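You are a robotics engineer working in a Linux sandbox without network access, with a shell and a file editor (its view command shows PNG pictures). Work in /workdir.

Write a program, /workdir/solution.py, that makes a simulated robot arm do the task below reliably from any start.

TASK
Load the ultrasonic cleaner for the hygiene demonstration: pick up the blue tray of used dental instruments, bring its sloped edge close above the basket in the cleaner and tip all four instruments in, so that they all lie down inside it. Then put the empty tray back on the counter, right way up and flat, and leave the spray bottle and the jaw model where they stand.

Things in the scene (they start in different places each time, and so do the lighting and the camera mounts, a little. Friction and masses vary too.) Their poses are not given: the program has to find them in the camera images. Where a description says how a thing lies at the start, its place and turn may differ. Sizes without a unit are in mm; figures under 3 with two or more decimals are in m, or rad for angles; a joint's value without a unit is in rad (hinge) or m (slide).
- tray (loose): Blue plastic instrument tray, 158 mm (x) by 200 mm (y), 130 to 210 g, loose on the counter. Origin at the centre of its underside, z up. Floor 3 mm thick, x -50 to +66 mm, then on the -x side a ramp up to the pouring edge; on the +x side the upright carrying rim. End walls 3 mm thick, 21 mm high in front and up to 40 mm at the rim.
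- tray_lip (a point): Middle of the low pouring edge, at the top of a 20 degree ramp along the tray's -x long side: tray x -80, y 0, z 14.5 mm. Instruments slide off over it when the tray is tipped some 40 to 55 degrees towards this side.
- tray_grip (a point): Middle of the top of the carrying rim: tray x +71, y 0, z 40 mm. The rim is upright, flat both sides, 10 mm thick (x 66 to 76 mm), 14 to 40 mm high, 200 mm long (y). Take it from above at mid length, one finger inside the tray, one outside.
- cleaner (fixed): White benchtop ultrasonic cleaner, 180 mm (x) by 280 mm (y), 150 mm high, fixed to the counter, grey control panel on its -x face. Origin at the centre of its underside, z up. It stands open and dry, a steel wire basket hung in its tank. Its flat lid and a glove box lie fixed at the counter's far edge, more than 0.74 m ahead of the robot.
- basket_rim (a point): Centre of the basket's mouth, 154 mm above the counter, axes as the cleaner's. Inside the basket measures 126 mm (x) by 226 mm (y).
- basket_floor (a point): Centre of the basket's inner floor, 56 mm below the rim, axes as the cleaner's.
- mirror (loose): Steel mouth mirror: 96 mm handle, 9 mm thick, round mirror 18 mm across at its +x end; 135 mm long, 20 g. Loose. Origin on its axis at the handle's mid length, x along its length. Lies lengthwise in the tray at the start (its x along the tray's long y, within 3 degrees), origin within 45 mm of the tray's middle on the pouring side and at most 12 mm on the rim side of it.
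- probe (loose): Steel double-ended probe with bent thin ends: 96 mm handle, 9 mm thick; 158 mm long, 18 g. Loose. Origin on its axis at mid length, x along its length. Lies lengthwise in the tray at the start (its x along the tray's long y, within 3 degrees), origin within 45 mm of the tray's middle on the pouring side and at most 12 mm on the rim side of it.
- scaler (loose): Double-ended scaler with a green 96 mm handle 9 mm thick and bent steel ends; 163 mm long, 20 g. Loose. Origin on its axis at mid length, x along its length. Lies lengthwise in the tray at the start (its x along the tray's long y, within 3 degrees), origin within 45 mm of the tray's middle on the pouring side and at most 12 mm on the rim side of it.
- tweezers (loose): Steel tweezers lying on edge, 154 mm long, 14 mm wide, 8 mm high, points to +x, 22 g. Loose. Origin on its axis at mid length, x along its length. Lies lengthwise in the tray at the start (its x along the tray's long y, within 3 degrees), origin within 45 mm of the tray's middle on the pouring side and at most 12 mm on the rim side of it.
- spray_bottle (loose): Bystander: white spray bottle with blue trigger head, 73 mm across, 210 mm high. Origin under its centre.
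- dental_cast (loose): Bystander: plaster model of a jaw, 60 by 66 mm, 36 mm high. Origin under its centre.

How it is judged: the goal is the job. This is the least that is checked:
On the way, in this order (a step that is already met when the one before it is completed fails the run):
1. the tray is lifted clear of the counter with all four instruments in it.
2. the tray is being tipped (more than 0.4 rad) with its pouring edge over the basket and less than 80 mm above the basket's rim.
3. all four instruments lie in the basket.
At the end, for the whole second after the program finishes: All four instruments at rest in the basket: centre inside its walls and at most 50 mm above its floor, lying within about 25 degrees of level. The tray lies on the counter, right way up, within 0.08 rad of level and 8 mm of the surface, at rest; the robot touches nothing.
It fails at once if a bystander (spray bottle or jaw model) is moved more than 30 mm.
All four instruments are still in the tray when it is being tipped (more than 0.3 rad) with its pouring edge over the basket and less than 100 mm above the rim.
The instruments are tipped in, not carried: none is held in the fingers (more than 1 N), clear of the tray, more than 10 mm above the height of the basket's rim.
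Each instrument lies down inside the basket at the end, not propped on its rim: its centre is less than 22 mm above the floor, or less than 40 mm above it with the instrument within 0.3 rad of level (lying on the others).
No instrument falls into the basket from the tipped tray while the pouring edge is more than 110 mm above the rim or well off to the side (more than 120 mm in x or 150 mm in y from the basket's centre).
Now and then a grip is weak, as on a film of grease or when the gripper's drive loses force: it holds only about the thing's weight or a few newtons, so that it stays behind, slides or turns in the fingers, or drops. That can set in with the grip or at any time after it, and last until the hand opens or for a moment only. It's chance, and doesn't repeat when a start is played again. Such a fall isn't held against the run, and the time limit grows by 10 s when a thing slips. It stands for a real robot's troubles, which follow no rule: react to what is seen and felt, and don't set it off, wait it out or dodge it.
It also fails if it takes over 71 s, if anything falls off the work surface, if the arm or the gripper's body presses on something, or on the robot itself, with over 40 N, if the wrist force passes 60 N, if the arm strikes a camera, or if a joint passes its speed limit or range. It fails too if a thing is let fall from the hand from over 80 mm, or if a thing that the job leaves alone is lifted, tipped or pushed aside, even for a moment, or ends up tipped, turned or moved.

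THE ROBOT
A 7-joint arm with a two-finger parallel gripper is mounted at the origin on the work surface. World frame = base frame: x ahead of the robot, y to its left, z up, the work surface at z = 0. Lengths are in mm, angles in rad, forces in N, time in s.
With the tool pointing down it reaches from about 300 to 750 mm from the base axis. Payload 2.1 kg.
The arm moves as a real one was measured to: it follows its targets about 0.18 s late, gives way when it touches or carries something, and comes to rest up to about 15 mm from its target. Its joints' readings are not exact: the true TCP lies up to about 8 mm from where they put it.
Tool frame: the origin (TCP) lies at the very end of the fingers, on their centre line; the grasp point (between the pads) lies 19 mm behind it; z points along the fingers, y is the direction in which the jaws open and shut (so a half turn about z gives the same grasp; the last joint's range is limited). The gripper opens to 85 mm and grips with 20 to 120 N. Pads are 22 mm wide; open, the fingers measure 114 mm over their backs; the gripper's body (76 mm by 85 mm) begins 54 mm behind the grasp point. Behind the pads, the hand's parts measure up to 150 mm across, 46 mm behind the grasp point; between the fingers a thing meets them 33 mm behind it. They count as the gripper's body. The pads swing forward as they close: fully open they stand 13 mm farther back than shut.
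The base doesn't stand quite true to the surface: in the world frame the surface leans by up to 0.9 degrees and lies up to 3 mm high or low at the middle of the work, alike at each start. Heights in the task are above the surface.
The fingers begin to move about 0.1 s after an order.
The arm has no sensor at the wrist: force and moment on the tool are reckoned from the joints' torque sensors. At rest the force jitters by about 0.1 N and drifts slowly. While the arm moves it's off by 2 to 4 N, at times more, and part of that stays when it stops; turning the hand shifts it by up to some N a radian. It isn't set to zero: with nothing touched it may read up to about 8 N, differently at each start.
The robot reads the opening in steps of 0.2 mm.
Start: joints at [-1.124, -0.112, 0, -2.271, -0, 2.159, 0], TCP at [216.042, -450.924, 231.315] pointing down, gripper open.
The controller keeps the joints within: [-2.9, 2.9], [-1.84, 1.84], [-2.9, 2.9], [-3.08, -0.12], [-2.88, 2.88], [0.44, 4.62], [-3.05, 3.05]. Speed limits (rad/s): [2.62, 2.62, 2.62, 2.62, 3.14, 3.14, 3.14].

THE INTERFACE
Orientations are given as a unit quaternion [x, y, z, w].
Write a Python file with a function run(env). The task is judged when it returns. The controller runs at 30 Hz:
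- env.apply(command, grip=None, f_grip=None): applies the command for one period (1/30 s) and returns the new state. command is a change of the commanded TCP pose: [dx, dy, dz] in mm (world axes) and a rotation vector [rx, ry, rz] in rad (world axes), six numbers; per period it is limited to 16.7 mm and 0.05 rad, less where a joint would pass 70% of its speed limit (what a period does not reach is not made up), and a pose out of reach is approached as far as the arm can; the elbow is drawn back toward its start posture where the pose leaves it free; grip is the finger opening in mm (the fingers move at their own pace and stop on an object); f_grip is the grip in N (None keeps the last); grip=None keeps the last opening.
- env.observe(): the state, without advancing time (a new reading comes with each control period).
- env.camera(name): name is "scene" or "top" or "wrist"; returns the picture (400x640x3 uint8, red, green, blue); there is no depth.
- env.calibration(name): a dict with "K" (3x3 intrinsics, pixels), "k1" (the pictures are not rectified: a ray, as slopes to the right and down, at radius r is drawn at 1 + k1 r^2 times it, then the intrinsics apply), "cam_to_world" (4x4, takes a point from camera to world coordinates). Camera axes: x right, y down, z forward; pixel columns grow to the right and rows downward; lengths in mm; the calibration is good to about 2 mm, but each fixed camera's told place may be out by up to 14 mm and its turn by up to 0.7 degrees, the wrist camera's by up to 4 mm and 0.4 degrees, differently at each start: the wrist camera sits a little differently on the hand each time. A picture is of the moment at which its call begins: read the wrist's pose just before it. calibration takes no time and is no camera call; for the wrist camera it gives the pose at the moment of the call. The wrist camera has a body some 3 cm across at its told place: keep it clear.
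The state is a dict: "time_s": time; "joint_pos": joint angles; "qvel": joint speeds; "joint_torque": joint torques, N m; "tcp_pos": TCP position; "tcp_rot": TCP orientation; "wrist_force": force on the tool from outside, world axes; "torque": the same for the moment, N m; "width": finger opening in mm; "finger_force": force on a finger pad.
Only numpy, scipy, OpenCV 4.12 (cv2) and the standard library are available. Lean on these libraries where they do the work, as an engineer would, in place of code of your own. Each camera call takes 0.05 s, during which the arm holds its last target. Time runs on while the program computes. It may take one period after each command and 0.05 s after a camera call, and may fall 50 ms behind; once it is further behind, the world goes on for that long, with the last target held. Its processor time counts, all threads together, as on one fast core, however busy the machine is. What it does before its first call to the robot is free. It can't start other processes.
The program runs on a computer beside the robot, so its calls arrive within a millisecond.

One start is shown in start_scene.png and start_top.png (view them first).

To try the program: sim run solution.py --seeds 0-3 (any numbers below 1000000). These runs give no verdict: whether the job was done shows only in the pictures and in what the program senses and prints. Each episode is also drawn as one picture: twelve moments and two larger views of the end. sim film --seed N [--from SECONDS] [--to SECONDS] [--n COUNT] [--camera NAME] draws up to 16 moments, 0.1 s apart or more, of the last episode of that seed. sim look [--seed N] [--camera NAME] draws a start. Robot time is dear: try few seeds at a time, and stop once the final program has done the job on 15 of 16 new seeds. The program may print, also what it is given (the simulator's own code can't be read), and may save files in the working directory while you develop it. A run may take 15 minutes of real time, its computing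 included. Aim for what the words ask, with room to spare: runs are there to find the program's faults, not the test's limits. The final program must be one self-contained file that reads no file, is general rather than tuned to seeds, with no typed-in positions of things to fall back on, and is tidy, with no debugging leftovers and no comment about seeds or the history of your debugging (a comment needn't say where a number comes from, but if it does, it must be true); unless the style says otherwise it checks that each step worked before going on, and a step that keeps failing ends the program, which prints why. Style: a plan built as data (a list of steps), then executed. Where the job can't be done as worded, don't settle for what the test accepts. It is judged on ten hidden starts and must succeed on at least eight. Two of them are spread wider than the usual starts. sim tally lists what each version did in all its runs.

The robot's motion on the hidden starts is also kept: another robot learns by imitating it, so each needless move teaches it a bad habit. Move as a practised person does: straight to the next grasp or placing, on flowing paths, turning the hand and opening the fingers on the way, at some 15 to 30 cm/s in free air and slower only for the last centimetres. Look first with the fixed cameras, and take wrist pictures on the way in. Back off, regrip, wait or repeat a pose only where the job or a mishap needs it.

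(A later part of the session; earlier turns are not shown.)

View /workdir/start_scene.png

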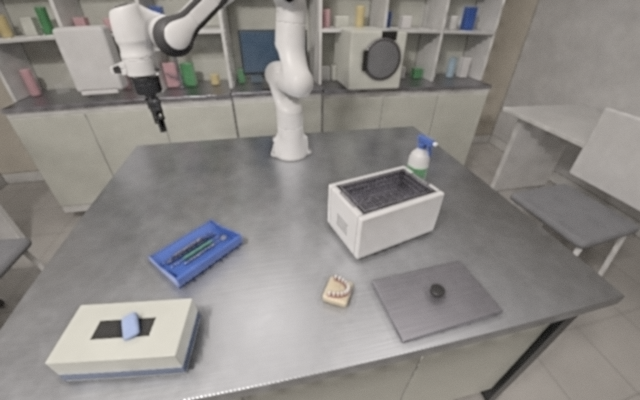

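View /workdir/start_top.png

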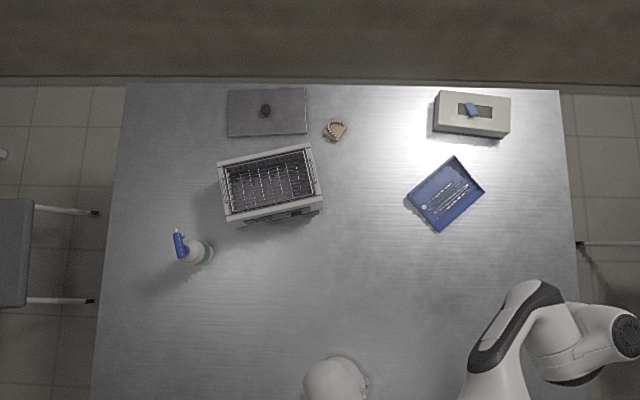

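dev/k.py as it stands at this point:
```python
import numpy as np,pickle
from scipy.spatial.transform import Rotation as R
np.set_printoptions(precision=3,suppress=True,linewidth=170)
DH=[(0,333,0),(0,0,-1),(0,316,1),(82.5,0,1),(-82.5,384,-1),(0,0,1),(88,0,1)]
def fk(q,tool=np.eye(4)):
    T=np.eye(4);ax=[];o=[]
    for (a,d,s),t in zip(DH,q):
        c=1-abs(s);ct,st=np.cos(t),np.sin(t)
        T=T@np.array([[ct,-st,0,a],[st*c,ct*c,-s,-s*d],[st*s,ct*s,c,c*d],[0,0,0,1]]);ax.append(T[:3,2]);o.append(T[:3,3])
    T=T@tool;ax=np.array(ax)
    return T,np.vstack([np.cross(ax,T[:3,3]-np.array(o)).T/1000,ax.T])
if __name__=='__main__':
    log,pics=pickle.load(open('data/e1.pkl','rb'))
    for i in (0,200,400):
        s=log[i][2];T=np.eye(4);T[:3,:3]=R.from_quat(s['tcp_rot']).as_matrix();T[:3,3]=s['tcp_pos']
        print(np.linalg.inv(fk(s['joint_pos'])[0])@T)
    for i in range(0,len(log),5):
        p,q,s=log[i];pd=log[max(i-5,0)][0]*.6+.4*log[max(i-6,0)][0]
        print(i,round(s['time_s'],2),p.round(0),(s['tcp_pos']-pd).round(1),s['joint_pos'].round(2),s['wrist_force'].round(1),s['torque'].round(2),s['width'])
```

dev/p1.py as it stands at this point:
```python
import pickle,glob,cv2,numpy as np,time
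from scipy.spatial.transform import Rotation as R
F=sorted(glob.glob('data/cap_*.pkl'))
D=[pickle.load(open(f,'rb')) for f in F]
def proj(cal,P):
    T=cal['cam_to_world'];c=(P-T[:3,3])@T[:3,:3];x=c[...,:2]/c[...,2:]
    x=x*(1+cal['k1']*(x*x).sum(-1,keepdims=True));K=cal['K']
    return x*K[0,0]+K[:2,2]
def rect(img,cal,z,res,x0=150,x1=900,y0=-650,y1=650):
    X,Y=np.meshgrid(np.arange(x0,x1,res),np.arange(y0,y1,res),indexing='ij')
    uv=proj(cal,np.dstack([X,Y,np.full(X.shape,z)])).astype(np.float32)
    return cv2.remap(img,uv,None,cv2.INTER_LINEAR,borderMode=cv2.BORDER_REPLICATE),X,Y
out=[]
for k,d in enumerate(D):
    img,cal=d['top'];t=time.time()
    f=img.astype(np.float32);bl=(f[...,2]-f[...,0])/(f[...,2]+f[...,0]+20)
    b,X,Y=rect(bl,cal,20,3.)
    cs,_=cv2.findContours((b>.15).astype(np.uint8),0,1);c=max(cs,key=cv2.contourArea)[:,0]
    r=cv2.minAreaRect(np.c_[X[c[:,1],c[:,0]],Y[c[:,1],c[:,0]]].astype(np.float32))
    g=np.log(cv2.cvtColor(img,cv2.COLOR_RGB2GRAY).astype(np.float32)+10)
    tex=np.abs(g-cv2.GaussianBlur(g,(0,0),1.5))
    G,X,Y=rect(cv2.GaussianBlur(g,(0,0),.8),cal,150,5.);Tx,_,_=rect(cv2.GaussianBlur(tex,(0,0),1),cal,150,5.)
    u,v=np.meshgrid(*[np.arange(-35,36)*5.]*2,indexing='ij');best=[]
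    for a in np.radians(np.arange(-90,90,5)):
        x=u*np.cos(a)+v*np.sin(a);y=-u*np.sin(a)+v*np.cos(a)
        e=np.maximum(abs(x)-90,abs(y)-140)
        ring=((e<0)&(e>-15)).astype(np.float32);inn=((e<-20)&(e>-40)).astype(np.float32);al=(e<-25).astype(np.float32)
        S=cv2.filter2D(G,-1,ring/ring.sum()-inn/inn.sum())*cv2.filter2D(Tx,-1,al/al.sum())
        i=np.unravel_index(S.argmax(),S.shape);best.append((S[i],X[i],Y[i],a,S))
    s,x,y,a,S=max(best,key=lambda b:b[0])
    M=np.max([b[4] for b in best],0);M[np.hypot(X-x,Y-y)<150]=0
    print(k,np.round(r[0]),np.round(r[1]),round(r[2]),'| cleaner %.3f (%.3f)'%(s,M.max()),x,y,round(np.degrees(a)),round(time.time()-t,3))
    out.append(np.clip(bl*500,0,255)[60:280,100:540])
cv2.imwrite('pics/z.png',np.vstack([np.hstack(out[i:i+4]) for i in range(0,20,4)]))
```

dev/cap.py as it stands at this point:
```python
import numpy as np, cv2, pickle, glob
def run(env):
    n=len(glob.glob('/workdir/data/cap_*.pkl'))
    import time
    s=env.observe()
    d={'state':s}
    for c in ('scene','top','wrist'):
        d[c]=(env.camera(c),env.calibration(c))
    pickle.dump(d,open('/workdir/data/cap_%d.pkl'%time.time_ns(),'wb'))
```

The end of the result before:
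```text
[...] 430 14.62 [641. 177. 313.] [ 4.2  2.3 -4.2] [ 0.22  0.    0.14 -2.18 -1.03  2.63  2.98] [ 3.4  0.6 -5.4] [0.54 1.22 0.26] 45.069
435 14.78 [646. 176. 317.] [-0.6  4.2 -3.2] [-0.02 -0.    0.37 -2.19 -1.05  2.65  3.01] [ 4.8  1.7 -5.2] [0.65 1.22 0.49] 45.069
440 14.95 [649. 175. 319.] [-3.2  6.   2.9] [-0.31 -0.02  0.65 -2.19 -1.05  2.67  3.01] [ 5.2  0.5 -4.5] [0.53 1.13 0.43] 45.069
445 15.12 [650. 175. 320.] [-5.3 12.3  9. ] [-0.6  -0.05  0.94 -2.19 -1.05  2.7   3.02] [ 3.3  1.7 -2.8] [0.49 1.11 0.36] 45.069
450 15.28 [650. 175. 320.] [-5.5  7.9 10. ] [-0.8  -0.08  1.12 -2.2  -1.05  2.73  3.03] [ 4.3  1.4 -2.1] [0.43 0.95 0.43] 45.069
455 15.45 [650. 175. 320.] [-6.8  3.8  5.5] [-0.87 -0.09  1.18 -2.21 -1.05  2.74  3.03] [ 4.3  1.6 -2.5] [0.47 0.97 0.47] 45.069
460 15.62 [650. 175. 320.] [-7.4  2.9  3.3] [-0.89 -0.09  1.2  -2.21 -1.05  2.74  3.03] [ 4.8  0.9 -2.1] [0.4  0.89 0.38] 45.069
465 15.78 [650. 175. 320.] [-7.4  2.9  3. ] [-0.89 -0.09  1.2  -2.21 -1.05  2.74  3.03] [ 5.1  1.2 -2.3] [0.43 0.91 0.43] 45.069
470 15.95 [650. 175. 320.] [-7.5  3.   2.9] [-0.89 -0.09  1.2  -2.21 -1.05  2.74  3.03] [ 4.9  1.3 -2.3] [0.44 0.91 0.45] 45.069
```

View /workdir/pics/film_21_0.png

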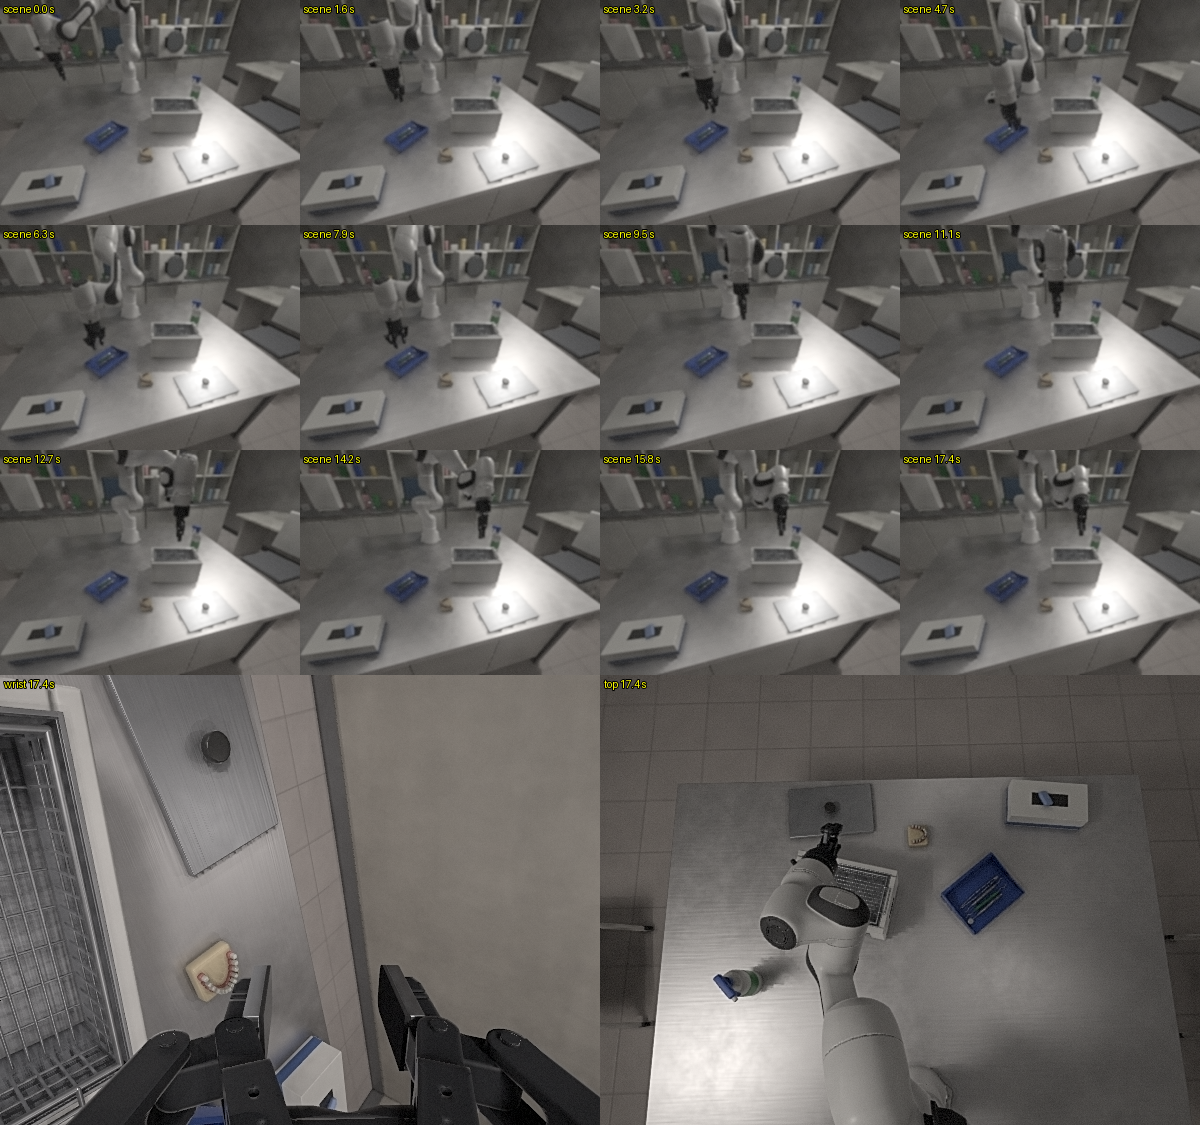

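```bash
cd /workdir; cat > dev/k2.py <<'E'
import sys;sys.path.insert(0,'dev')
from k import *
tool=np.eye(4);tool[2,3]=280.4
LO=np.array([-2.9,-1.84,-2.9,-3.08,-2.88,.44,-3.05]);HI=np.array([2.9,1.84,2.9,-.12,2.88,4.62,3.05])
def step(q,p,Rm,k):
    T,J=fk(q,tool);e=np.r_[(p-T[:3,3])/1000,R.from_matrix(Rm@T[:3,:3].T).as_rotvec()]
    Jp=J.T@np.linalg.inv(J@J.T+1e-4*np.eye(6));z=np.zeros(7);z[2]=-k*q[2]
    return q+Jp@e+z-Jp@(J@z)
log,pics=pickle.load(open('data/e1.pkl','rb'))
for k in (.02,.03,.05):
    q=log[0][2]['joint_pos'];print(k)
    for i,(p,qq,s) in enumerate(log[:430]):
        q=step(q,p,R.from_quat(qq).as_matrix(),k)
        if i in(60,85,135,200,280,360,420):print(i,q-log[i+5][2]['joint_pos'])
def sim(c,psi,flip,side):
    q=np.array([np.arctan2(c[1],c[0]),0,0,-2,0,2,0]);ya=psi+side*np.pi
    yaw=ya+flip*np.pi/2; yaw=q[0]+(yaw-q[0]+np.pi)%(2*np.pi)-np.pi;q[6]=q[0]-yaw;Q=[]
    for n,t in enumerate(np.radians([10]*15+list(range(10,66,2)))):
        Rt=(R.from_euler('z',ya)*R.from_euler('y',-t)).as_matrix()
        lip=np.r_[c+min(30,(np.degrees(t)-10))*np.array([np.cos(ya),np.sin(ya)]),180]
        q=step(q,lip+Rt@[151,0,-1.5],Rt@(R.from_euler('z',flip*np.pi/2)*R.from_euler('x',np.pi)).as_matrix(),.06);Q.append(q)
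    Q=np.array(Q[14:]);return min((Q-LO).min(),(HI-Q).min()),np.abs(np.diff(Q,axis=0)).max()/np.radians(2),Q[:,3].max(),Q[0,6],Q[-1,6]
for x in(450,520,590):
  for y in(150,270):
    for a in(-25,0,25):
      print(x,y,a,' | '.join('%5.2f %4.1f %5.2f %5.2f %5.2f'%sim(np.array([x,y]),np.radians(a),f,s) for s in(0,1) for f in(1,-1)))
E
python3 dev/k2.py
cat > dev/p2.py <<'E'
exec(open('dev/p1.py').read().split('out=[]')[0])
log,pics=pickle.load(open('data/e1.pkl','rb'))
s,cal,img=pics[4]
a,_,_=rect(img,cal,150,.5,430,680,30,370);
s,cal,img=pics[1]
b,_,_=rect(img,cal,21,.5,440,690,-380,-40)
cv2.imwrite('pics/z.png',np.hstack([a,b])[:,:,::-1])
for k in (15,6,8,0):
  for c in('top','scene'):
    f=D[k][c][0].astype(float);d=f[...,2]-f[...,0];n,l,st,_=cv2.connectedComponentsWithStats((cv2.GaussianBlur(d,(0,0),1)>np.median(d)+12).astype(np.uint8))
    i=1+st[1:,4].argmax();print(k,c,np.median(d),np.percentile(d,[1,90]),np.sort(st[1:,4])[::-1][:4],np.percentile(d[l==i],[10,50,90]))
E
python3 dev/p2.py
```

View /workdir/pics/z.png

```text
0.02
60 [-0.002  0.038  0.005  0.055 -0.032 -0.033  0.029]
85 [-0.017  0.026  0.021  0.037 -0.008 -0.024  0.014]
135 [-0.03  -0.004  0.031 -0.007 -0.008  0.011  0.014]
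200 [-0.023 -0.019  0.023 -0.025  0.001  0.02   0.019]
280 [ 0.013  0.008 -0.015  0.022 -0.015 -0.023 -0.024]
360 [ 0.006  0.027 -0.     0.041 -0.023 -0.025  0.026]
420 [-0.007 -0.031  0.003 -0.04  -0.026  0.029  0.048]
0.03
60 [ 0.035  0.035 -0.036  0.055 -0.017 -0.031  0.019]
85 [ 0.035  0.022 -0.036  0.037  0.013 -0.023  0.   ]
135 [ 0.021 -0.006 -0.024 -0.008  0.026  0.013 -0.008]
200 [-0.006 -0.018  0.006 -0.025  0.009  0.019  0.014]
280 [ 0.025  0.008 -0.026  0.022 -0.014 -0.023 -0.024]
360 [ 0.038  0.026 -0.035  0.041 -0.016 -0.025  0.021]
420 [ 0.027 -0.031 -0.03  -0.04  -0.027  0.029  0.048]
0.05
60 [ 0.095  0.03  -0.102  0.054  0.007 -0.03   0.003]
85 [ 0.104  0.019 -0.113  0.036  0.041 -0.021 -0.018]
135 [ 0.072 -0.008 -0.078 -0.008  0.06   0.014 -0.03 ]
200 [-0.022 -0.019  0.022 -0.025  0.001  0.02   0.019]
280 [ 0.036  0.008 -0.038  0.022 -0.014 -0.023 -0.024]
360 [ 0.077  0.025 -0.077  0.041 -0.007 -0.025  0.015]
420 [ 0.053 -0.031 -0.057 -0.04  -0.028  0.029  0.049]
450 150 -25  0.50  1.9 -2.14 -0.86  0.54 | -0.63  1.9 -2.14  2.28  3.68 |  0.50  1.1 -1.78  2.41  2.09 |  0.50  1.1 -1.78 -0.73 -1.05
450 150 0  0.55  4.6 -2.07 -1.27  0.83 | -0.92  4.6 -2.07  1.87  3.97 |  0.43  1.4 -1.59  1.93  1.81 |  0.43  1.4 -1.59 -1.21 -1.33
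450 150 25  0.31 11.8 -2.06 -1.68 -2.52 |  0.31 11.8 -2.06  1.46  0.62 |  0.41  1.5 -1.55  1.44  1.48 |  0.41  1.5 -1.55 -1.70 -1.66
450 270 -25  0.70  1.6 -2.01 -0.65  0.54 | -0.63  1.6 -2.01  2.49  3.68 |  0.43  1.1 -1.70  2.62  2.25 |  0.70  1.1 -1.70 -0.52 -0.89
450 270 0  0.64  2.8 -1.91 -1.07  0.59 | -0.68  2.8 -1.91  2.07  3.73 |  0.45  1.5 -1.42  2.16  2.02 |  0.45  1.5 -1.42 -0.98 -1.13
450 270 25  0.14 10.5 -1.86 -1.47  1.19 | -1.28 10.5 -1.86  1.67  4.33 |  0.30  2.0 -1.25  1.69  1.67 |  0.30  2.0 -1.25 -1.46 -1.47
520 150 -25  0.70  2.2 -1.87 -0.90  0.54 | -0.63  2.2 -1.87  2.24  3.68 |  0.53  1.3 -1.44  2.35  2.15 |  0.53  1.3 -1.44 -0.79 -0.99
520 150 0  0.62  5.0 -1.80 -1.31  0.80 | -0.89  5.0 -1.80  1.83  3.94 |  0.30  2.1 -1.18  1.88  1.84 |  0.30  2.1 -1.18 -1.26 -1.30
520 150 25 -1.12  8.1 -1.79 -1.71 -4.17 |  0.31  8.1 -1.79  1.43 -1.03 |  0.26  2.3 -1.14  1.40  1.42 |  0.26  2.3 -1.14 -1.74 -1.73
520 270 -25  0.88  1.8 -1.73 -0.72  0.51 | -0.60  1.8 -1.73  2.43  3.65 |  0.50  1.2 -1.35  2.55  2.33 |  0.61  1.2 -1.35 -0.59 -0.82
520 270 0  0.84  3.3 -1.62 -1.13  0.59 | -0.68  3.3 -1.62  2.01  3.73 |  0.27  2.7 -0.93  2.09  2.10 |  0.27  2.7 -0.93 -1.05 -1.04
520 270 25  0.62  5.8 -1.57 -1.53 -1.44 |  0.62  5.8 -1.57  1.61  1.70 | -0.02  7.0 -0.49  1.62  1.64 | -0.02  7.0 -0.49 -1.52 -1.50
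590 150 -25  0.91  2.4 -1.55 -0.94  0.50 | -0.59  2.4 -1.55  2.21  3.64 |  0.37  2.4 -0.94  2.31  2.29 |  0.37  2.4 -0.94 -0.83 -0.85
590 150 0  0.59  7.9 -1.46 -1.34  0.85 | -0.95  7.9 -1.46  1.80  4.00 | -0.06 16.9 -0.25  1.84  1.86 | -0.06 16.9 -0.25 -1.30 -1.28
590 150 25 -0.27 22.4 -1.45 -1.74 -3.20 |  0.66 22.4 -1.45  1.40 -0.05 | -0.18 15.9 -0.00  1.37  1.28 | -0.18 15.9 -0.00 -1.78 -1.86
590 270 -25  1.08  1.9 -1.39 -0.77  0.44 | -0.53  1.9 -1.39  2.37  3.58 |  0.44  2.7 -0.77  2.50  2.51 |  0.44  2.7 -0.77 -0.64 -0.64
590 270 0  1.00  4.2 -1.23 -1.18  0.58 | -0.67  4.2 -1.23  1.96  3.72 |  0.07 31.2 -0.29  2.04  2.15 |  0.07 31.2 -0.29 -1.11 -0.99
590 270 25  0.84  1.8 -1.17 -1.58 -1.59 |  0.84  1.8 -1.17  1.56  1.55 | -0.42 57.2  0.30  1.56  1.57 | -0.42 57.2  0.30 -1.58 -1.57
15 top -8.0 [-27.  -4.] [3288  344  148] [ 6. 18. 42.]
15 scene -7.0 [-23.  -3.] [3946 1700 1210  603] [11. 46. 97.]
6 top -4.0 [-12.  -3.] [3260  356  135] [14. 32. 44.]
6 scene -11.0 [-18.  -7.] [3521 1491  749  535] [ 4. 18. 31.]
8 top -3.0 [-23.  -1.] [3253  316  129] [13. 31. 40.]
8 scene -6.0 [-15.  -1.] [3435 1140  375  252] [ 8. 15. 25.]
0 top -7.0 [-10.  -4.] [3601  327  178  161] [15. 37. 50.]
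0 scene -5.0 [-10.  -2.] [3265 1241  445  387] [10. 28. 47.]
```

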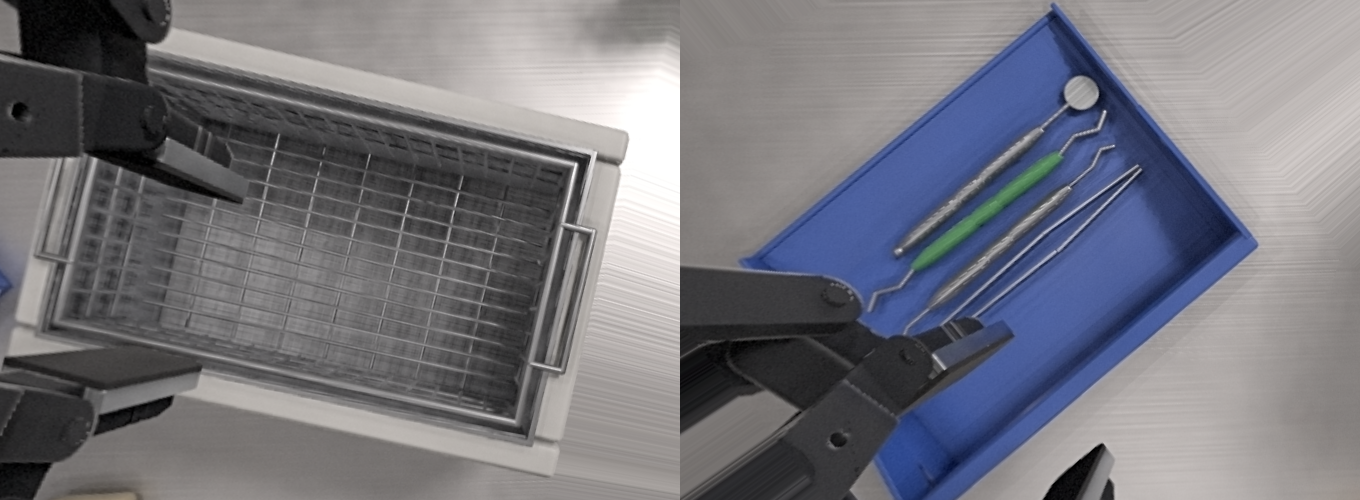

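```bash
cd /workdir; cat > solution.py <<'E'
"""Tip a tray of dental instruments into the basket of an ultrasonic cleaner and put the tray back.

The job is the list PLAN at the end of the file. Units are mm, rad, N and s.
A hand pose is the vector (x, y, z, yaw, roll): the TCP, the heading of the tool's x axis
(along the tray's rim) and the turn about that axis away from pointing straight down.
"""
from collections import deque, namedtuple

import cv2
import numpy as np
from scipy import ndimage, optimize
from scipy.spatial.transform import Rotation

cv2.setNumThreads(1)

# ---------------------------------------------------------------- the things


def prism(profile, y0, y1):
    return np.array([(x, y, z) for x, z in profile for y in (y0, y1)], float)


END_WALL = [(-82, 0), (-82, 21), (70, 21), (70, 0)]
TRAY_PARTS = [                                        # convex pieces of the tray
    prism([(-81, 14.5), (-80, 11.5), (-50, 0), (70, 0), (76, 14)], -100, 100),
    prism([(-10, 21), (66, 40), (76, 40), (76, 14)], -100, 100),
    prism(END_WALL, -100, -97),
    prism(END_WALL, 97, 100),
]
TRAY_CORNERS = np.vstack(TRAY_PARTS)
TRAY_LIP = np.array([-80, 0, 14.5])
TRAY_GRIP = np.array([71, 0, 13.0])                   # the TCP, with the pads covering the rim
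CLEANER_HALF = np.array([90, 140])
TANK_HALF = np.array([75, 125])                       # where the steel tank meets the white top
BASKET_RIM_Z = 154
BOTTLE_HEAD_Z, BOTTLE_HEIGHT, BOTTLE_HALF = 195, 210, np.array([55, 55])

# ---------------------------------------------------------------- the robot

DT = 1 / 30
LAG = 0.18
DH = [(0, 333, 0), (0, 0, -1), (0, 316, 1), (82.5, 0, 1), (-82.5, 384, -1), (0, 0, 1), (88, 0, 1)]
TOOL_LENGTH = 280.4
JOINT_LOW = np.array([-2.9, -1.84, -2.9, -3.08, -2.88, 0.44, -3.05])
JOINT_HIGH = np.array([2.9, 1.84, 2.9, -0.35, 2.88, 4.62, 3.05])    # elbow kept short of straight
JOINT_SPEED = 1.3
ELBOW_RETURN = 0.7                                    # 1/s, the controller's pull on the elbow
HAND_POINTS = np.array(                               # tool frame: fingertips, knuckles, camera
    [(0, y, 0) for y in (-35, 35)] + [(x, y, -65) for x in (-15, 15) for y in (-68, 68)]
    + [(x, 0, -73) for x in (-42, 42)] + [(-100, y, -125) for y in (-10, 26)], float)

# ---------------------------------------------------------------- the way the job is done

FAST, CARRY, NEAR, TOUCH = 280, 230, 110, 45          # mm/s
TURN_RATE, TIP_RATE, RIGHTING_RATE = 1.0, 0.42, 0.8   # rad/s
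OPENING, GRIP_FORCE = 36, 70
SIDE_MARGIN, TOP_MARGIN = 40, 30                      # kept from obstacles on the way
POUR = [                                              # tilt (degrees), lip from the basket's centre
    (8, 5, 44), (25, 24, 26), (36, 30, 18), (46, 30, 18), (54, 30, 18), (60, 30, 18)]  # and above its rim


class StepFailed(Exception):
    """A step did not work; the message says why."""


# ---------------------------------------------------------------- geometry


def wrap(angle):
    return (angle + np.pi) % (2 * np.pi) - np.pi


def frame(position, yaw=0.0, roll=0.0, pitch=0.0):
    T = np.eye(4)
    T[:3, :3] = Rotation.from_euler("xyz", [roll, pitch, yaw]).as_matrix()
    T[:3, 3] = position
    return T


def transform(T, points):
    return points @ T[:3, :3].T + T[:3, 3]


def heading(T):
    return np.arctan2(T[1, 0], T[0, 0])


def hand_frame(pose):
    return frame(pose[:3], pose[3], np.pi + pose[4])


def tcp_frame(state):
    T = np.eye(4)
    T[:3, :3] = Rotation.from_quat(state["tcp_rot"]).as_matrix()
    T[:3, 3] = state["tcp_pos"]
    return T


def raised(pose, height):
    return pose + [0, 0, height, 0, 0]


def turn_between(T, goal):
    return Rotation.from_matrix(goal[:3, :3] @ T[:3, :3].T).as_rotvec()


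# ---------------------------------------------------------------- seeing


class View:
    """One picture with its calibration."""

    def __init__(self, env, name):
        calibration = env.calibration(name)
        self.image = env.camera(name)
        self.focal, self.centre = np.diag(calibration["K"])[:2], calibration["K"][:2, 2]
        self.k1, self.pose = calibration["k1"], calibration["cam_to_world"]
        blue = self.image[..., 2].astype(np.float32) - self.image[..., 0]
        self.blue = cv2.GaussianBlur(blue, (0, 0), 0.8)
        self.neutral = min(np.percentile(self.blue[::8, ::8], 30), 0.0)

    def slopes(self, points):
        local = (points - self.pose[:3, 3]) @ self.pose[:3, :3]
        return local[..., :2] / np.maximum(local[..., 2:], 1.0)

    def pixels(self, points):
        s = self.slopes(points)
        r2 = np.minimum((s * s).sum(-1, keepdims=True), 4.0)
        return s * (1 + self.k1 * r2) * self.focal + self.centre

    def pixel_slopes(self, pixels):
        s = drawn = (pixels - self.centre) / self.focal
        for _ in range(4):
            s = drawn / (1 + self.k1 * (s * s).sum(-1, keepdims=True))
        return s

    def on_plane(self, pixels, z):
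        rays = np.c_[self.pixel_slopes(pixels), np.ones(len(pixels))] @ self.pose[:3, :3].T
        return self.pose[:3, 3] + rays * (z - self.pose[2, 3]) / rays[:, 2:]

    def sample(self, layer, points, outside=0.0):
        """Values of an image layer at a two-dimensional array of world points."""
        return cv2.remap(layer, self.pixels(points).astype(np.float32), None, cv2.INTER_LINEAR,
                         borderValue=outside)

    def blue_outlines(self):
        """Outlines of the blue patches, each traced at part of its own contrast, largest first."""
        contrast = self.blue - self.neutral
        count, labels, stats, _ = cv2.connectedComponentsWithStats((contrast > 11).astype(np.uint8))
        outlines = []
        for i in range(1, count):
            if stats[i, cv2.CC_STAT_AREA] > 60:
                patch = labels == i
                patch &= contrast > 0.42 * np.median(contrast[patch])
                found, _ = cv2.findContours(patch.astype(np.uint8), cv2.RETR_EXTERNAL, cv2.CHAIN_APPROX_NONE)
                outlines += [c[:, 0] for c in found if len(c) > 25]
        return sorted(outlines, key=cv2.contourArea, reverse=True)


def nearest_silhouette_edges(corners, points):
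    """For each point, the indices of the two tray corners that end the silhouette's nearest edge."""
    best, ends, first = np.full(len(points), np.inf), np.zeros((len(points), 2), int), 0
    for part in TRAY_PARTS:
        a = first + cv2.convexHull(corners[first:first + len(part)].astype(np.float32), returnPoints=False)[:, 0]
        b = np.roll(a, -1)
        distance = outside_distance(corners[a], corners[b], points[:, None])
        edge, depth = distance.argmax(1), distance.max(1)
        closer = depth < best
        best[closer], ends[closer] = depth[closer], np.c_[a[edge], b[edge]][closer]
        first += len(part)
    return ends.T


def outside_distance(a, b, points):
    along, to = b - a, points - a
    return (to[..., 0] * along[..., 1] - to[..., 1] * along[..., 0]) / (np.linalg.norm(along, axis=-1) + 1e-9)


def fit_tray(view, guess, spread):
    """Fit the tray's silhouette to the blue outline near `guess`.

    `spread` is how far the guess may be out along and about the tray's axes.
    Returns the tray's frame and the share of the outline that the fit explains.
    """
    predicted = cv2.convexHull(view.pixels(transform(guess, TRAY_CORNERS)).astype(np.float32))
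    outlines = [o for o in view.blue_outlines()
                if cv2.intersectConvexConvex(predicted, cv2.convexHull(o).astype(np.float32))[0]
                > 0.4 * cv2.contourArea(cv2.convexHull(o))]
    if not outlines:
        return guess, 0.0
    outline = np.vstack(outlines)
    outline = outline[np.all((outline > 1) & (outline < np.array(view.blue.shape[::-1]) - 2), axis=1)]
    if len(outline) < 60:
        return guess, 0.0
    points = view.pixel_slopes(outline[::max(1, len(outline) // 160)]) * view.focal

    def pose(x):
        x = x * spread
        return guess @ frame(x[:3], x[5], x[3], x[4])

    def corners(x):
        return view.slopes(transform(pose(x), TRAY_CORNERS)) * view.focal

    x = np.zeros(6)
    for tolerance in (30, 20, 12, 8, 5, 3, 2, 1.5, 1.5):
        now = corners(x)
        a, b = nearest_silhouette_edges(now, points)
        miss = outside_distance(now[a], now[b], points)
        moved = np.array([corners(x + step) for step in 0.01 * np.eye(6)])
        J = (outside_distance(moved[:, a], moved[:, b], points) - miss).T / 0.01
        miss += 0.5                                   # the outline runs through the last pixels inside
        weight = 0.2 / (1 + (miss / tolerance) ** 2) ** 2
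        x -= np.linalg.solve(J.T @ (weight[:, None] * J) + np.eye(6), J.T @ (weight * miss) + x)
    return pose(x), float(np.mean(np.exp(-0.5 * (miss / 1.2) ** 2)))


def tray_floor(view, tray):
    """Blueness of the tray's floor and ramp on a 2 mm grid (rows along x), and the grid."""
    x, y = np.meshgrid(np.arange(-74, 58, 2.0), np.arange(-88, 90, 2.0), indexing="ij")
    grid = np.dstack([x, y, 5 + 0.36 * np.maximum(-50 - x, 0)])
    return view.sample(view.blue - view.neutral, transform(tray, grid), np.nan), grid


def find_tray(top, scene):
    """The tray's frame as the top camera has it."""
    for outline in top.blue_outlines():
        centre, size, angle = cv2.minAreaRect(top.on_plane(outline, 20)[:, :2].astype(np.float32))
        if 125 < min(size) < 190 and 170 < max(size) < 240:
            break
    else:
        raise StepFailed("no tray is seen lying on the counter")
    yaw = np.radians(angle + 90 * (size[0] > size[1]))
    rated = []
    for turn in (0, np.pi):                           # the silhouettes and the load tell lip from rim
        tray, top_fit = fit_tray(top, frame([*centre, 0], yaw + turn), [20, 20, 1, 0.002, 0.002, 0.1])
        _, scene_fit = fit_tray(scene, tray, [20, 20, 8, 0.01, 0.01, 0.02])
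        blue, grid = tray_floor(top, tray)
        load = np.maximum(0.6 * np.nanpercentile(blue, 75) - np.nan_to_num(blue, nan=np.inf), 0)
        load_x = (load * grid[..., 0]).sum() / (load.sum() + 500)
        rated.append((top_fit + scene_fit - load_x / 100, tray))
    return max(rated, key=lambda r: r[0])[1]


def find_cleaner(top):
    """The cleaner's frame as the top camera has it: a white border round a dark, textured tank."""
    grey = np.log(cv2.cvtColor(top.image, cv2.COLOR_RGB2GRAY).astype(np.float32) + 10)
    texture = np.abs(grey - cv2.GaussianBlur(grey, (0, 0), 1.5))
    texture[cv2.dilate((top.blue - top.neutral > 11).astype(np.uint8), np.ones((9, 9))) > 0] = 0
    cell = 7.0
    x, y = np.meshgrid(np.arange(150, 880, cell), np.arange(-650, 650, cell), indexing="ij")
    grid = np.dstack([x, y, np.full(x.shape, 150.0)])
    level = top.sample(cv2.GaussianBlur(grey, (0, 0), 1.0), grid)
    wires = cv2.blur(top.sample(cv2.GaussianBlur(texture, (0, 0), 1.5), grid), (15, 15))
    u, v = np.meshgrid(*[np.arange(-24, 25) * cell] * 2, indexing="ij")
    yaws, scores = np.radians(np.arange(-90, 90, 7.5)), []
    for yaw in yaws:
        c, s = np.cos(yaw), np.sin(yaw)
        edge = np.maximum(abs(c * u + s * v) - TANK_HALF[0], abs(c * v - s * u) - TANK_HALF[1])
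        border, tank = (edge > 0) & (edge < 15), (edge < 0) & (edge > -20)
        scores.append(cv2.filter2D(level, -1, border / border.sum() - tank / tank.sum()) * wires)
    scores = np.array(scores)
    best = scores.max(0)
    peaks = np.argwhere((best == ndimage.maximum_filter(best, 15)) & (best > 0.5 * best.max()) & (x < 740))

    along = np.linspace(-0.9, 0.9, 30)
    normals = np.array([(1, 0, 0), (-1, 0, 0), (0, 1, 0), (0, -1, 0)])[:, None]
    sides = (normals + along[:, None] * normals[..., [1, 0, 2]]) * [*TANK_HALF, 0] + [0, 0, 150]
    smooth = cv2.GaussianBlur(grey, (0, 0), 0.8)

    def contrast(p):
        T = frame([p[0], p[1], 0], p[2] / 100)
        outer, inner = (top.sample(smooth, transform(T, sides + d * normals)) for d in (4, -4))
        return (outer - inner).mean(1)

    found = []
    for i, j in peaks:
        start = np.array([x[i, j], y[i, j], 100 * yaws[scores[:, i, j].argmax()]])
        p = optimize.minimize(lambda p: -contrast(p).mean(), start, method="Nelder-Mead", options=dict(
            initial_simplex=start + np.vstack([np.zeros(3), 4 * np.eye(3)]), xatol=0.3, fatol=1e-3)).x
        found.append((contrast(p).min() * wires[i, j], contrast(p).min(), p))
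    _, weakest_side, p = max(found, key=lambda f: f[0], default=(0, 0, None))
    if weakest_side < 0.08:
        raise StepFailed("the cleaner's tank is not seen")
    return frame([p[0], p[1], 0], p[2] / 100)


def find_bottles(top):
    """Frames under the blue patches that are of the size of the spray bottle's head."""
    frames = []
    for outline in top.blue_outlines():
        centre, size, _ = cv2.minAreaRect(top.on_plane(outline, BOTTLE_HEAD_Z)[:, :2].astype(np.float32))
        if 40 < max(size) < 120 and min(size) > 15 and centre[0] < 700:
            frames.append(frame([*centre, 0]))
    return frames


# ---------------------------------------------------------------- planning

Obstacle = namedtuple("Obstacle", "frame half height")
Grasp = namedtuple("Grasp", "yaw side pour_yaw")      # side: +1 if tool x is the tray's +y, else -1


def distance_to(obstacle, points):
    local = (points - obstacle.frame[:3, 3]) @ obstacle.frame[:3, :2]
    return np.linalg.norm(np.maximum(np.abs(local) - obstacle.half, 0), axis=-1)


def route(start, end, shape, obstacles):
    """The shortest way from start to end that lifts `shape` (tool frame) over the obstacles."""
    share = np.linspace(0, 1, 21)
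    poses = start + share[:, None] * (end - start)
    points = np.array([transform(hand_frame(pose), shape) for pose in poses])
    lift = np.zeros(len(share))
    for obstacle in obstacles:
        close = distance_to(obstacle, points) < SIDE_MARGIN
        lift = np.maximum(lift, np.where(close, obstacle.height + TOP_MARGIN - points[..., 2], 0).max(1))
    way, i = [raised(start, lift[0])], 0
    while i < len(share) - 1:                         # a string pulled taut over the needed heights
        slope = (lift[i + 1:] - lift[i]) / (share[i + 1:] - share[i])
        i += 1 + np.flatnonzero(slope > slope.max() - 1e-6)[-1]
        way.append(raised(poses[i], lift[i]))
    return way + [end]


def leg_time(start, end, speed, turn_rate):
    return max(np.linalg.norm(end[:3] - start[:3]) / speed, np.linalg.norm(end[3:] - start[3:]) / turn_rate)


def tool_kinematics(q):
    """Tool frame and Jacobian (m, rad) at the joint angles q."""
    T, axes, origins = np.eye(4), np.empty((7, 3)), np.empty((7, 3))
    for i, ((a, d, s), cq, sq) in enumerate(zip(DH, np.cos(q), np.sin(q))):
        c = 1 - abs(s)
        T = T @ np.array([[cq, -sq, 0, a], [sq * c, cq * c, -s, -s * d], [sq * s, cq * s, c, c * d], [0, 0, 0, 1]])
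        axes[i], origins[i] = T[:3, 2], T[:3, 3]
    T[:3, 3] += TOOL_LENGTH * T[:3, 2]
    return T, np.vstack([np.cross(axes, T[:3, 3] - origins).T / 1000, axes.T])


def joint_step(q, goal, duration):
    """The joint angles that the controller would take on to move the tool to the nearby frame `goal`."""
    T, J = tool_kinematics(q)
    pull = np.zeros(7)
    pull[2] = -q[2] * min(ELBOW_RETURN * duration, 0.5)
    error = np.r_[(goal[:3, 3] - T[:3, 3]) / 1000, turn_between(T, goal)] - J @ pull
    return q + pull + J.T @ np.linalg.solve(J @ J.T + 2e-4 * np.eye(6), error)


def joint_path(q, poses, speed, turn_rate):
    """Predicted joint angles along the poses."""
    path = [q]
    for start, end in zip(poses, poses[1:]):
        count = int(np.ceil(leg_time(start, end, 100, 0.3 if start[4] == end[4] else 0.12))) or 1
        for k in range(1, count + 1):
            goal = hand_frame(start + (end - start) * k / count)
            path.append(joint_step(path[-1], goal, leg_time(start, end, speed, turn_rate) / count))
    return np.array(path)


def grasp_pose(tray, grasp):
    return np.r_[transform(tray, TRAY_GRIP), grasp.yaw + wrap(heading(tray) + grasp.side * np.pi / 2 - grasp.yaw), 0]


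def nominal_hold(side):
    """The tray's frame in the tool frame when the rim is held as intended."""
    return np.linalg.inv(frame(TRAY_GRIP, side * np.pi / 2, np.pi))


def pour_poses(cleaner, grasp, hold):
    """Hand poses that tip the held tray about its lip over the basket."""
    to_rim = grasp.pour_yaw - grasp.side * np.pi / 2
    poses = []
    for tilt, back, above in POUR:
        pose = np.r_[0, 0, 0, grasp.pour_yaw, -grasp.side * np.radians(tilt)]
        lip = cleaner[:3, 3] + [back * np.cos(to_rim), back * np.sin(to_rim), BASKET_RIM_Z + above]
        pose[:3] = lip - transform(hand_frame(pose) @ hold, TRAY_LIP)
        poses.append(pose)
    return poses


def choose_grasp(q, pose, tray, cleaner, obstacles):
    """Of both ways to take the rim and both long sides of the basket, the easiest for the joints."""
    def strain(path):
        room = np.minimum(path - JOINT_LOW, JOINT_HIGH - path).min()
        return np.abs(np.diff(path, axis=0)).max(1).sum() + 30 * max(0.2 - room, 0)

    options = []
    bearing = np.arctan2(*transform(tray, TRAY_GRIP)[1::-1])
    for side in (1, -1):
        yaw = bearing + wrap(heading(tray) + side * np.pi / 2 - bearing)
        take = grasp_pose(tray, Grasp(yaw, side, None))
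        reach = joint_path(q, [pose, take, take], FAST, TURN_RATE)
        hand = transform(hand_frame(take), HAND_POINTS)
        gap = min(distance_to(o, hand[hand[:, 2] < o.height + 15]).min() for o in obstacles)
        for long_side in (0, np.pi):
            square = yaw + wrap(heading(cleaner) + long_side - heading(tray))
            for skew in (0, -0.13, 0.13) if abs(wrap(heading(cleaner) + long_side)) < np.pi / 2 else (0,):
                grasp = Grasp(yaw, side, square + skew)
                pour = joint_path(reach[-1], [take] + pour_poses(cleaner, grasp, nominal_hold(side)), CARRY, TIP_RATE)
                options.append((strain(reach) + 2 * strain(pour) + 8 * abs(skew) + 0.5 * max(25 - gap, 0), grasp))
    return min(options, key=lambda o: o[0])[1]


# ---------------------------------------------------------------- moving


class Arm:
    """Streams straight legs through a smoothing window, so that one move flows into the next."""

    WINDOW = np.hanning(17)[1:-1] / np.hanning(17).sum()
    TRIM_GAIN = 2.0                                   # 1/s, takes out the arm's standing error

    def __init__(self, env):
        self.env, self.state = env, env.observe()
        self.sent = tcp_frame(self.state)
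        self.pose = np.r_[self.sent[:3, 3], heading(self.sent), 0]
        self.recent = deque([self.pose] * len(self.WINDOW), len(self.WINDOW))
        self.history = deque([np.r_[self.state["time_s"], self.pose]], 15)
        self.trim, self.error = np.zeros(6), np.zeros(6)
        self.opening = None
        self.watch = None                             # called every period; raises StepFailed

    @property
    def tcp(self):
        return tcp_frame(self.state)

    def tick(self, trim=True):
        self.recent.append(self.pose)
        smooth = self.WINDOW @ np.array(self.recent)
        goal = hand_frame(smooth)
        goal[:3, 3] += self.trim[:3]
        goal[:3, :3] = Rotation.from_rotvec(self.trim[3:]).as_matrix() @ goal[:3, :3]
        shift, turn = goal[:3, 3] - self.sent[:3, 3], turn_between(self.sent, goal)
        shift *= min(1, 16 / (np.linalg.norm(shift) + 1e-9))
        turn *= min(1, 0.048 / (np.linalg.norm(turn) + 1e-9))
        self.state = self.env.apply(np.r_[shift, turn], self.opening, GRIP_FORCE)
        self.sent[:3, 3] += shift
        self.sent[:3, :3] = Rotation.from_rotvec(turn).as_matrix() @ self.sent[:3, :3]
        self.history.append(np.r_[self.state["time_s"], smooth])
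        times, *columns = np.array(self.history).T
        due = hand_frame(np.array([np.interp(self.state["time_s"] - LAG, times, c) for c in columns]))
        self.error = np.r_[due[:3, 3] - self.state["tcp_pos"], turn_between(self.tcp, due)]
        if trim:
            limit = np.repeat([25, 0.1], 3)
            self.trim = np.clip(self.trim + self.TRIM_GAIN * DT * self.error, -limit, limit)
        if self.watch:
            self.watch()

    def move(self, goal, speed, turn_rate=TURN_RATE, until=None):
        """Head for `goal`, slower where the joints need it. Returns True if `until` ended the leg."""
        while (remaining := leg_time(self.pose, goal, speed, turn_rate)) > 0.2 * DT:
            pace = np.clip(JOINT_SPEED / (np.abs(self.state["qvel"]).max() + 1e-6), 0.6, 1) ** 2
            self.pose = self.pose + (goal - self.pose) * min(1, pace * DT / remaining)
            self.tick()
            if until and until():
                return True
        self.pose = goal.copy()
        return False

    def follow(self, way, speed, turn_rate=TURN_RATE):
        for goal in way:
            self.move(goal, speed, turn_rate)

    def wait(self, seconds, until=None, trim=True):
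        for _ in range(round(seconds / DT)):
            self.tick(trim)
            if until and until():
                return True
        return False

    def near_goal(self, distance):
        return np.linalg.norm(self.state["tcp_pos"] - self.pose[:3]) < distance

    def halt(self):
        """Give up the rest of the move and stay where the hand is."""
        times, *columns = np.array(self.history).T
        self.pose = np.array([np.interp(self.state["time_s"] - LAG / 2, times, c) for c in columns])
        self.recent.extend([self.pose] * len(self.WINDOW))

    def feeler(self, force):
        """A test for the tool being pushed up by `force` more than it is now."""
        rest = self.state["wrist_force"][2]
        return lambda: self.state["wrist_force"][2] - rest > force


# ---------------------------------------------------------------- the steps


class Job:
    """What is known about the scene, and the steps of the plan."""

    def __init__(self, env):
        self.env, self.arm = env, Arm(env)
        self.tray = self.cleaner = self.grasp = self.hold = self.home = None
        self.bottles = []

    @property
    def obstacles(self):
        return [Obstacle(self.cleaner, CLEANER_HALF, BASKET_RIM_Z)] + [
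            Obstacle(bottle, BOTTLE_HALF, BOTTLE_HEIGHT) for bottle in self.bottles]

    @property
    def loaded_hand(self):
        outline = [(x, y, 0) for x in np.linspace(-82, 76, 5) for y in np.linspace(-100, 100, 7)]
        return np.vstack([HAND_POINTS, transform(self.hold, np.array(outline))])

    def survey(self):
        top, scene = View(self.env, "top"), View(self.env, "scene")
        self.tray, self.cleaner, self.bottles = find_tray(top, scene), find_cleaner(top), find_bottles(top)
        self.grasp = choose_grasp(self.arm.state["joint_pos"], self.arm.pose, self.tray, self.cleaner, self.obstacles)

    def sight_tray(self):
        """Refine the tray with the wrist camera; the top camera is out by as much for the other things."""
        tray, fit = fit_tray(View(self.env, "wrist"), self.tray, [15, 15, 8, 0.01, 0.01, 0.05])
        if fit < 0.4:
            return False
        for thing in [self.cleaner] + self.bottles:
            thing[:3, 3] += tray[:3, 3] - self.tray[:3, 3]
        self.tray = tray
        return True

    def reach_rim(self):
        arm = self.arm
        arm.opening = OPENING
        arm.follow(route(arm.pose, raised(grasp_pose(self.tray, self.grasp), 150), HAND_POINTS, self.obstacles), FAST)
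        seen = False
        for height in (95, 50):
            arm.move(raised(grasp_pose(self.tray, self.grasp), height), 1.4 * NEAR)
            seen = self.sight_tray()
        if not seen:
            raise StepFailed("the wrist camera does not find the tray where it was seen")
        arm.move(raised(grasp_pose(self.tray, self.grasp), 35), NEAR)
        blocked = arm.feeler(14)
        if arm.move(grasp_pose(self.tray, self.grasp), 0.7 * NEAR, until=blocked) or (
                arm.wait(1.2, lambda: blocked() or arm.near_goal(3)) and blocked()):
            arm.halt()
            raise StepFailed("the fingers met something on the way down")

    def grip_rim(self):
        arm = self.arm
        arm.opening = 0
        arm.wait(1.2, lambda: arm.state["finger_force"] > 0.6 * GRIP_FORCE, trim=False)
        if not 7 < arm.state["width"] < 14:
            raise StepFailed(f"the fingers closed to {arm.state['width']:.1f} mm, which is not the rim")
        self.home = arm.pose.copy()
        self.hold = nominal_hold(self.grasp.side)

    def carry(self):
        arm = self.arm
        arm.move(raised(arm.pose, 25), NEAR)
        start = raised(arm.pose, 35)
        arrival = pour_poses(self.cleaner, self.grasp, self.hold)[0]
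        level = arrival * [1, 1, 1, 1, 0] - [0, 0, 15, 0, 0]
        way = route(start, level, self.loaded_hand, self.obstacles)
        arm.follow(way[:-2], CARRY, 0.8 * TURN_RATE)
        arm.move(arrival, CARRY, 0.8 * TURN_RATE)

    def pour(self):
        arm = self.arm
        for pose in pour_poses(self.cleaner, self.grasp, self.hold)[1:]:
            arm.move(pose, NEAR, TIP_RATE)
            View(self.env, "wrist")
        arm.wait(0.7)
        View(self.env, "wrist")

    def bring_back(self):
        arm = self.arm
        poses = pour_poses(self.cleaner, self.grasp, self.hold)
        arm.move(raised(poses[2], 15), CARRY, RIGHTING_RATE)
        arm.follow(route(arm.pose, raised(self.home, 60), self.loaded_hand, self.obstacles), FAST)

    def set_down(self):
        arm = self.arm
        arm.move(raised(self.home, 15), 1.4 * NEAR)
        touching = arm.feeler(9)
        if arm.move(raised(self.home, -2), TOUCH, until=touching) or arm.wait(
                1.0, lambda: touching() or arm.near_goal(2.5)):
            arm.halt()

    def let_go(self):
        arm = self.arm
        arm.opening = OPENING
        arm.wait(1.0, lambda: arm.state["width"] > OPENING - 14, trim=False)
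        arm.move(raised(arm.pose, 35), 1.4 * NEAR)
        arm.move(raised(arm.pose, 70), CARRY)
        arm.wait(1.0, lambda: arm.near_goal(5))
        View(self.env, "wrist")


PLAN = [Job.survey, Job.reach_rim, Job.grip_rim, Job.carry, Job.pour, Job.bring_back, Job.set_down, Job.let_go]


def run(env):
    job = Job(env)
    for step in PLAN:
        step(job)
E
cat > dev/off.py <<'E'
import sys;sys.path.insert(0,'/workdir')
import pickle,glob,time,numpy as np,cv2,solution as S
np.set_printoptions(precision=2,suppress=True,linewidth=170)
D=[pickle.load(open(f,'rb')) for f in sorted(glob.glob('data/cap_*.pkl'))]
class E:
    def __init__(s,d):s.d=d
    def calibration(s,n):return s.d[n][1]
    def camera(s,n):return s.d[n][0]
    def observe(s):return s.d['state']
def draw(v,T,pts,im,c):
    for p in v.pixels(S.transform(T,pts)):cv2.circle(im,tuple(np.round((p+.5)*2-.5).astype(int)),1,c,-1)
if __name__=='__main__':
  out=[];of=S.fit_tray;fits=[]
  def ft(*a):
    r=of(*a);fits.append(r[1]);return r
  S.fit_tray=ft
  for k,d in enumerate(D):
    fits.clear();j=S.Job(E(d));t=time.process_time();j.survey();t=time.process_time()-t
    take=S.grasp_pose(j.tray,j.grasp);hand=S.transform(S.hand_frame(take),S.HAND_POINTS)
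    print(k,'%.2f'%t,j.tray[:2,3].round(),round(np.degrees(S.heading(j.tray))),np.array(fits),j.cleaner[:2,3].round(),round(np.degrees(S.heading(j.cleaner))),[b[:2,3].round() for b in j.bottles],np.degrees([j.grasp.yaw,j.grasp.pour_yaw]).round(),j.grasp.side,'gap',round(S.distance_to(j.obstacles[0],hand).min()))
    v=S.View(E(d),'top');im=cv2.resize(v.image[:,:,::-1],None,fx=2,fy=2)
    draw(v,j.tray,np.linspace([71,-100,40],[71,100,40],15),im,(0,255,255));draw(v,j.tray,S.TRAY_CORNERS,im,(0,0,255))
    draw(v,j.cleaner,np.array([(x,y,150) for x in(-75,0,75) for y in(-125,0,125)]),im,(0,0,255))
    out.append(im[220:520,380:900])
  cv2.imwrite('pics/z.png',np.vstack([np.hstack(out[i:i+4]) for i in range(0,20,4)]))
E
python3 dev/off.py
```

View /workdir/pics/z.png

```text
0 0.20 [ 566. -211.] 37 [0.63 0.84 0.54 0.73] [557. 200.] -14 [array([316., 473.])] [-53.  76.] -1 gap 130
1 0.21 [514. 161.] 38 [0.65 0.93 0.5  0.55] [ 489. -194.] 13 [array([340., 451.])] [-52. -77.] -1 gap 189
2 0.24 [562. 239.] -110 [0.85 0.75 0.71 0.86] [ 482. -222.] 3 [array([337., 439.])] [-20. -87.] 1 gap 183
3 0.19 [ 560. -100.] -29 [0.4  0.73 0.34 0.52] [536. 218.] -12 [array([361., 481.])] [61. 78.] 1 gap 153
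Traceback (most recent call last):
  File "/workdir/dev/off.py", line 18, in <module>
    fits.clear();j=S.Job(E(d));t=time.process_time();j.survey();t=time.process_time()-t
                                                     ~~~~~~~~^^
  File "/workdir/solution.py", line 509, in survey
    self.tray, self.cleaner, self.bottles = find_tray(top, scene), find_cleaner(top), find_bottles(top)
                                                                   ~~~~~~~~~~~~^^^^^
  File "/workdir/solution.py", line 283, in find_cleaner
    raise StepFailed("the cleaner's tank is not seen")
solution.StepFailed: the cleaner's tank is not seen
```

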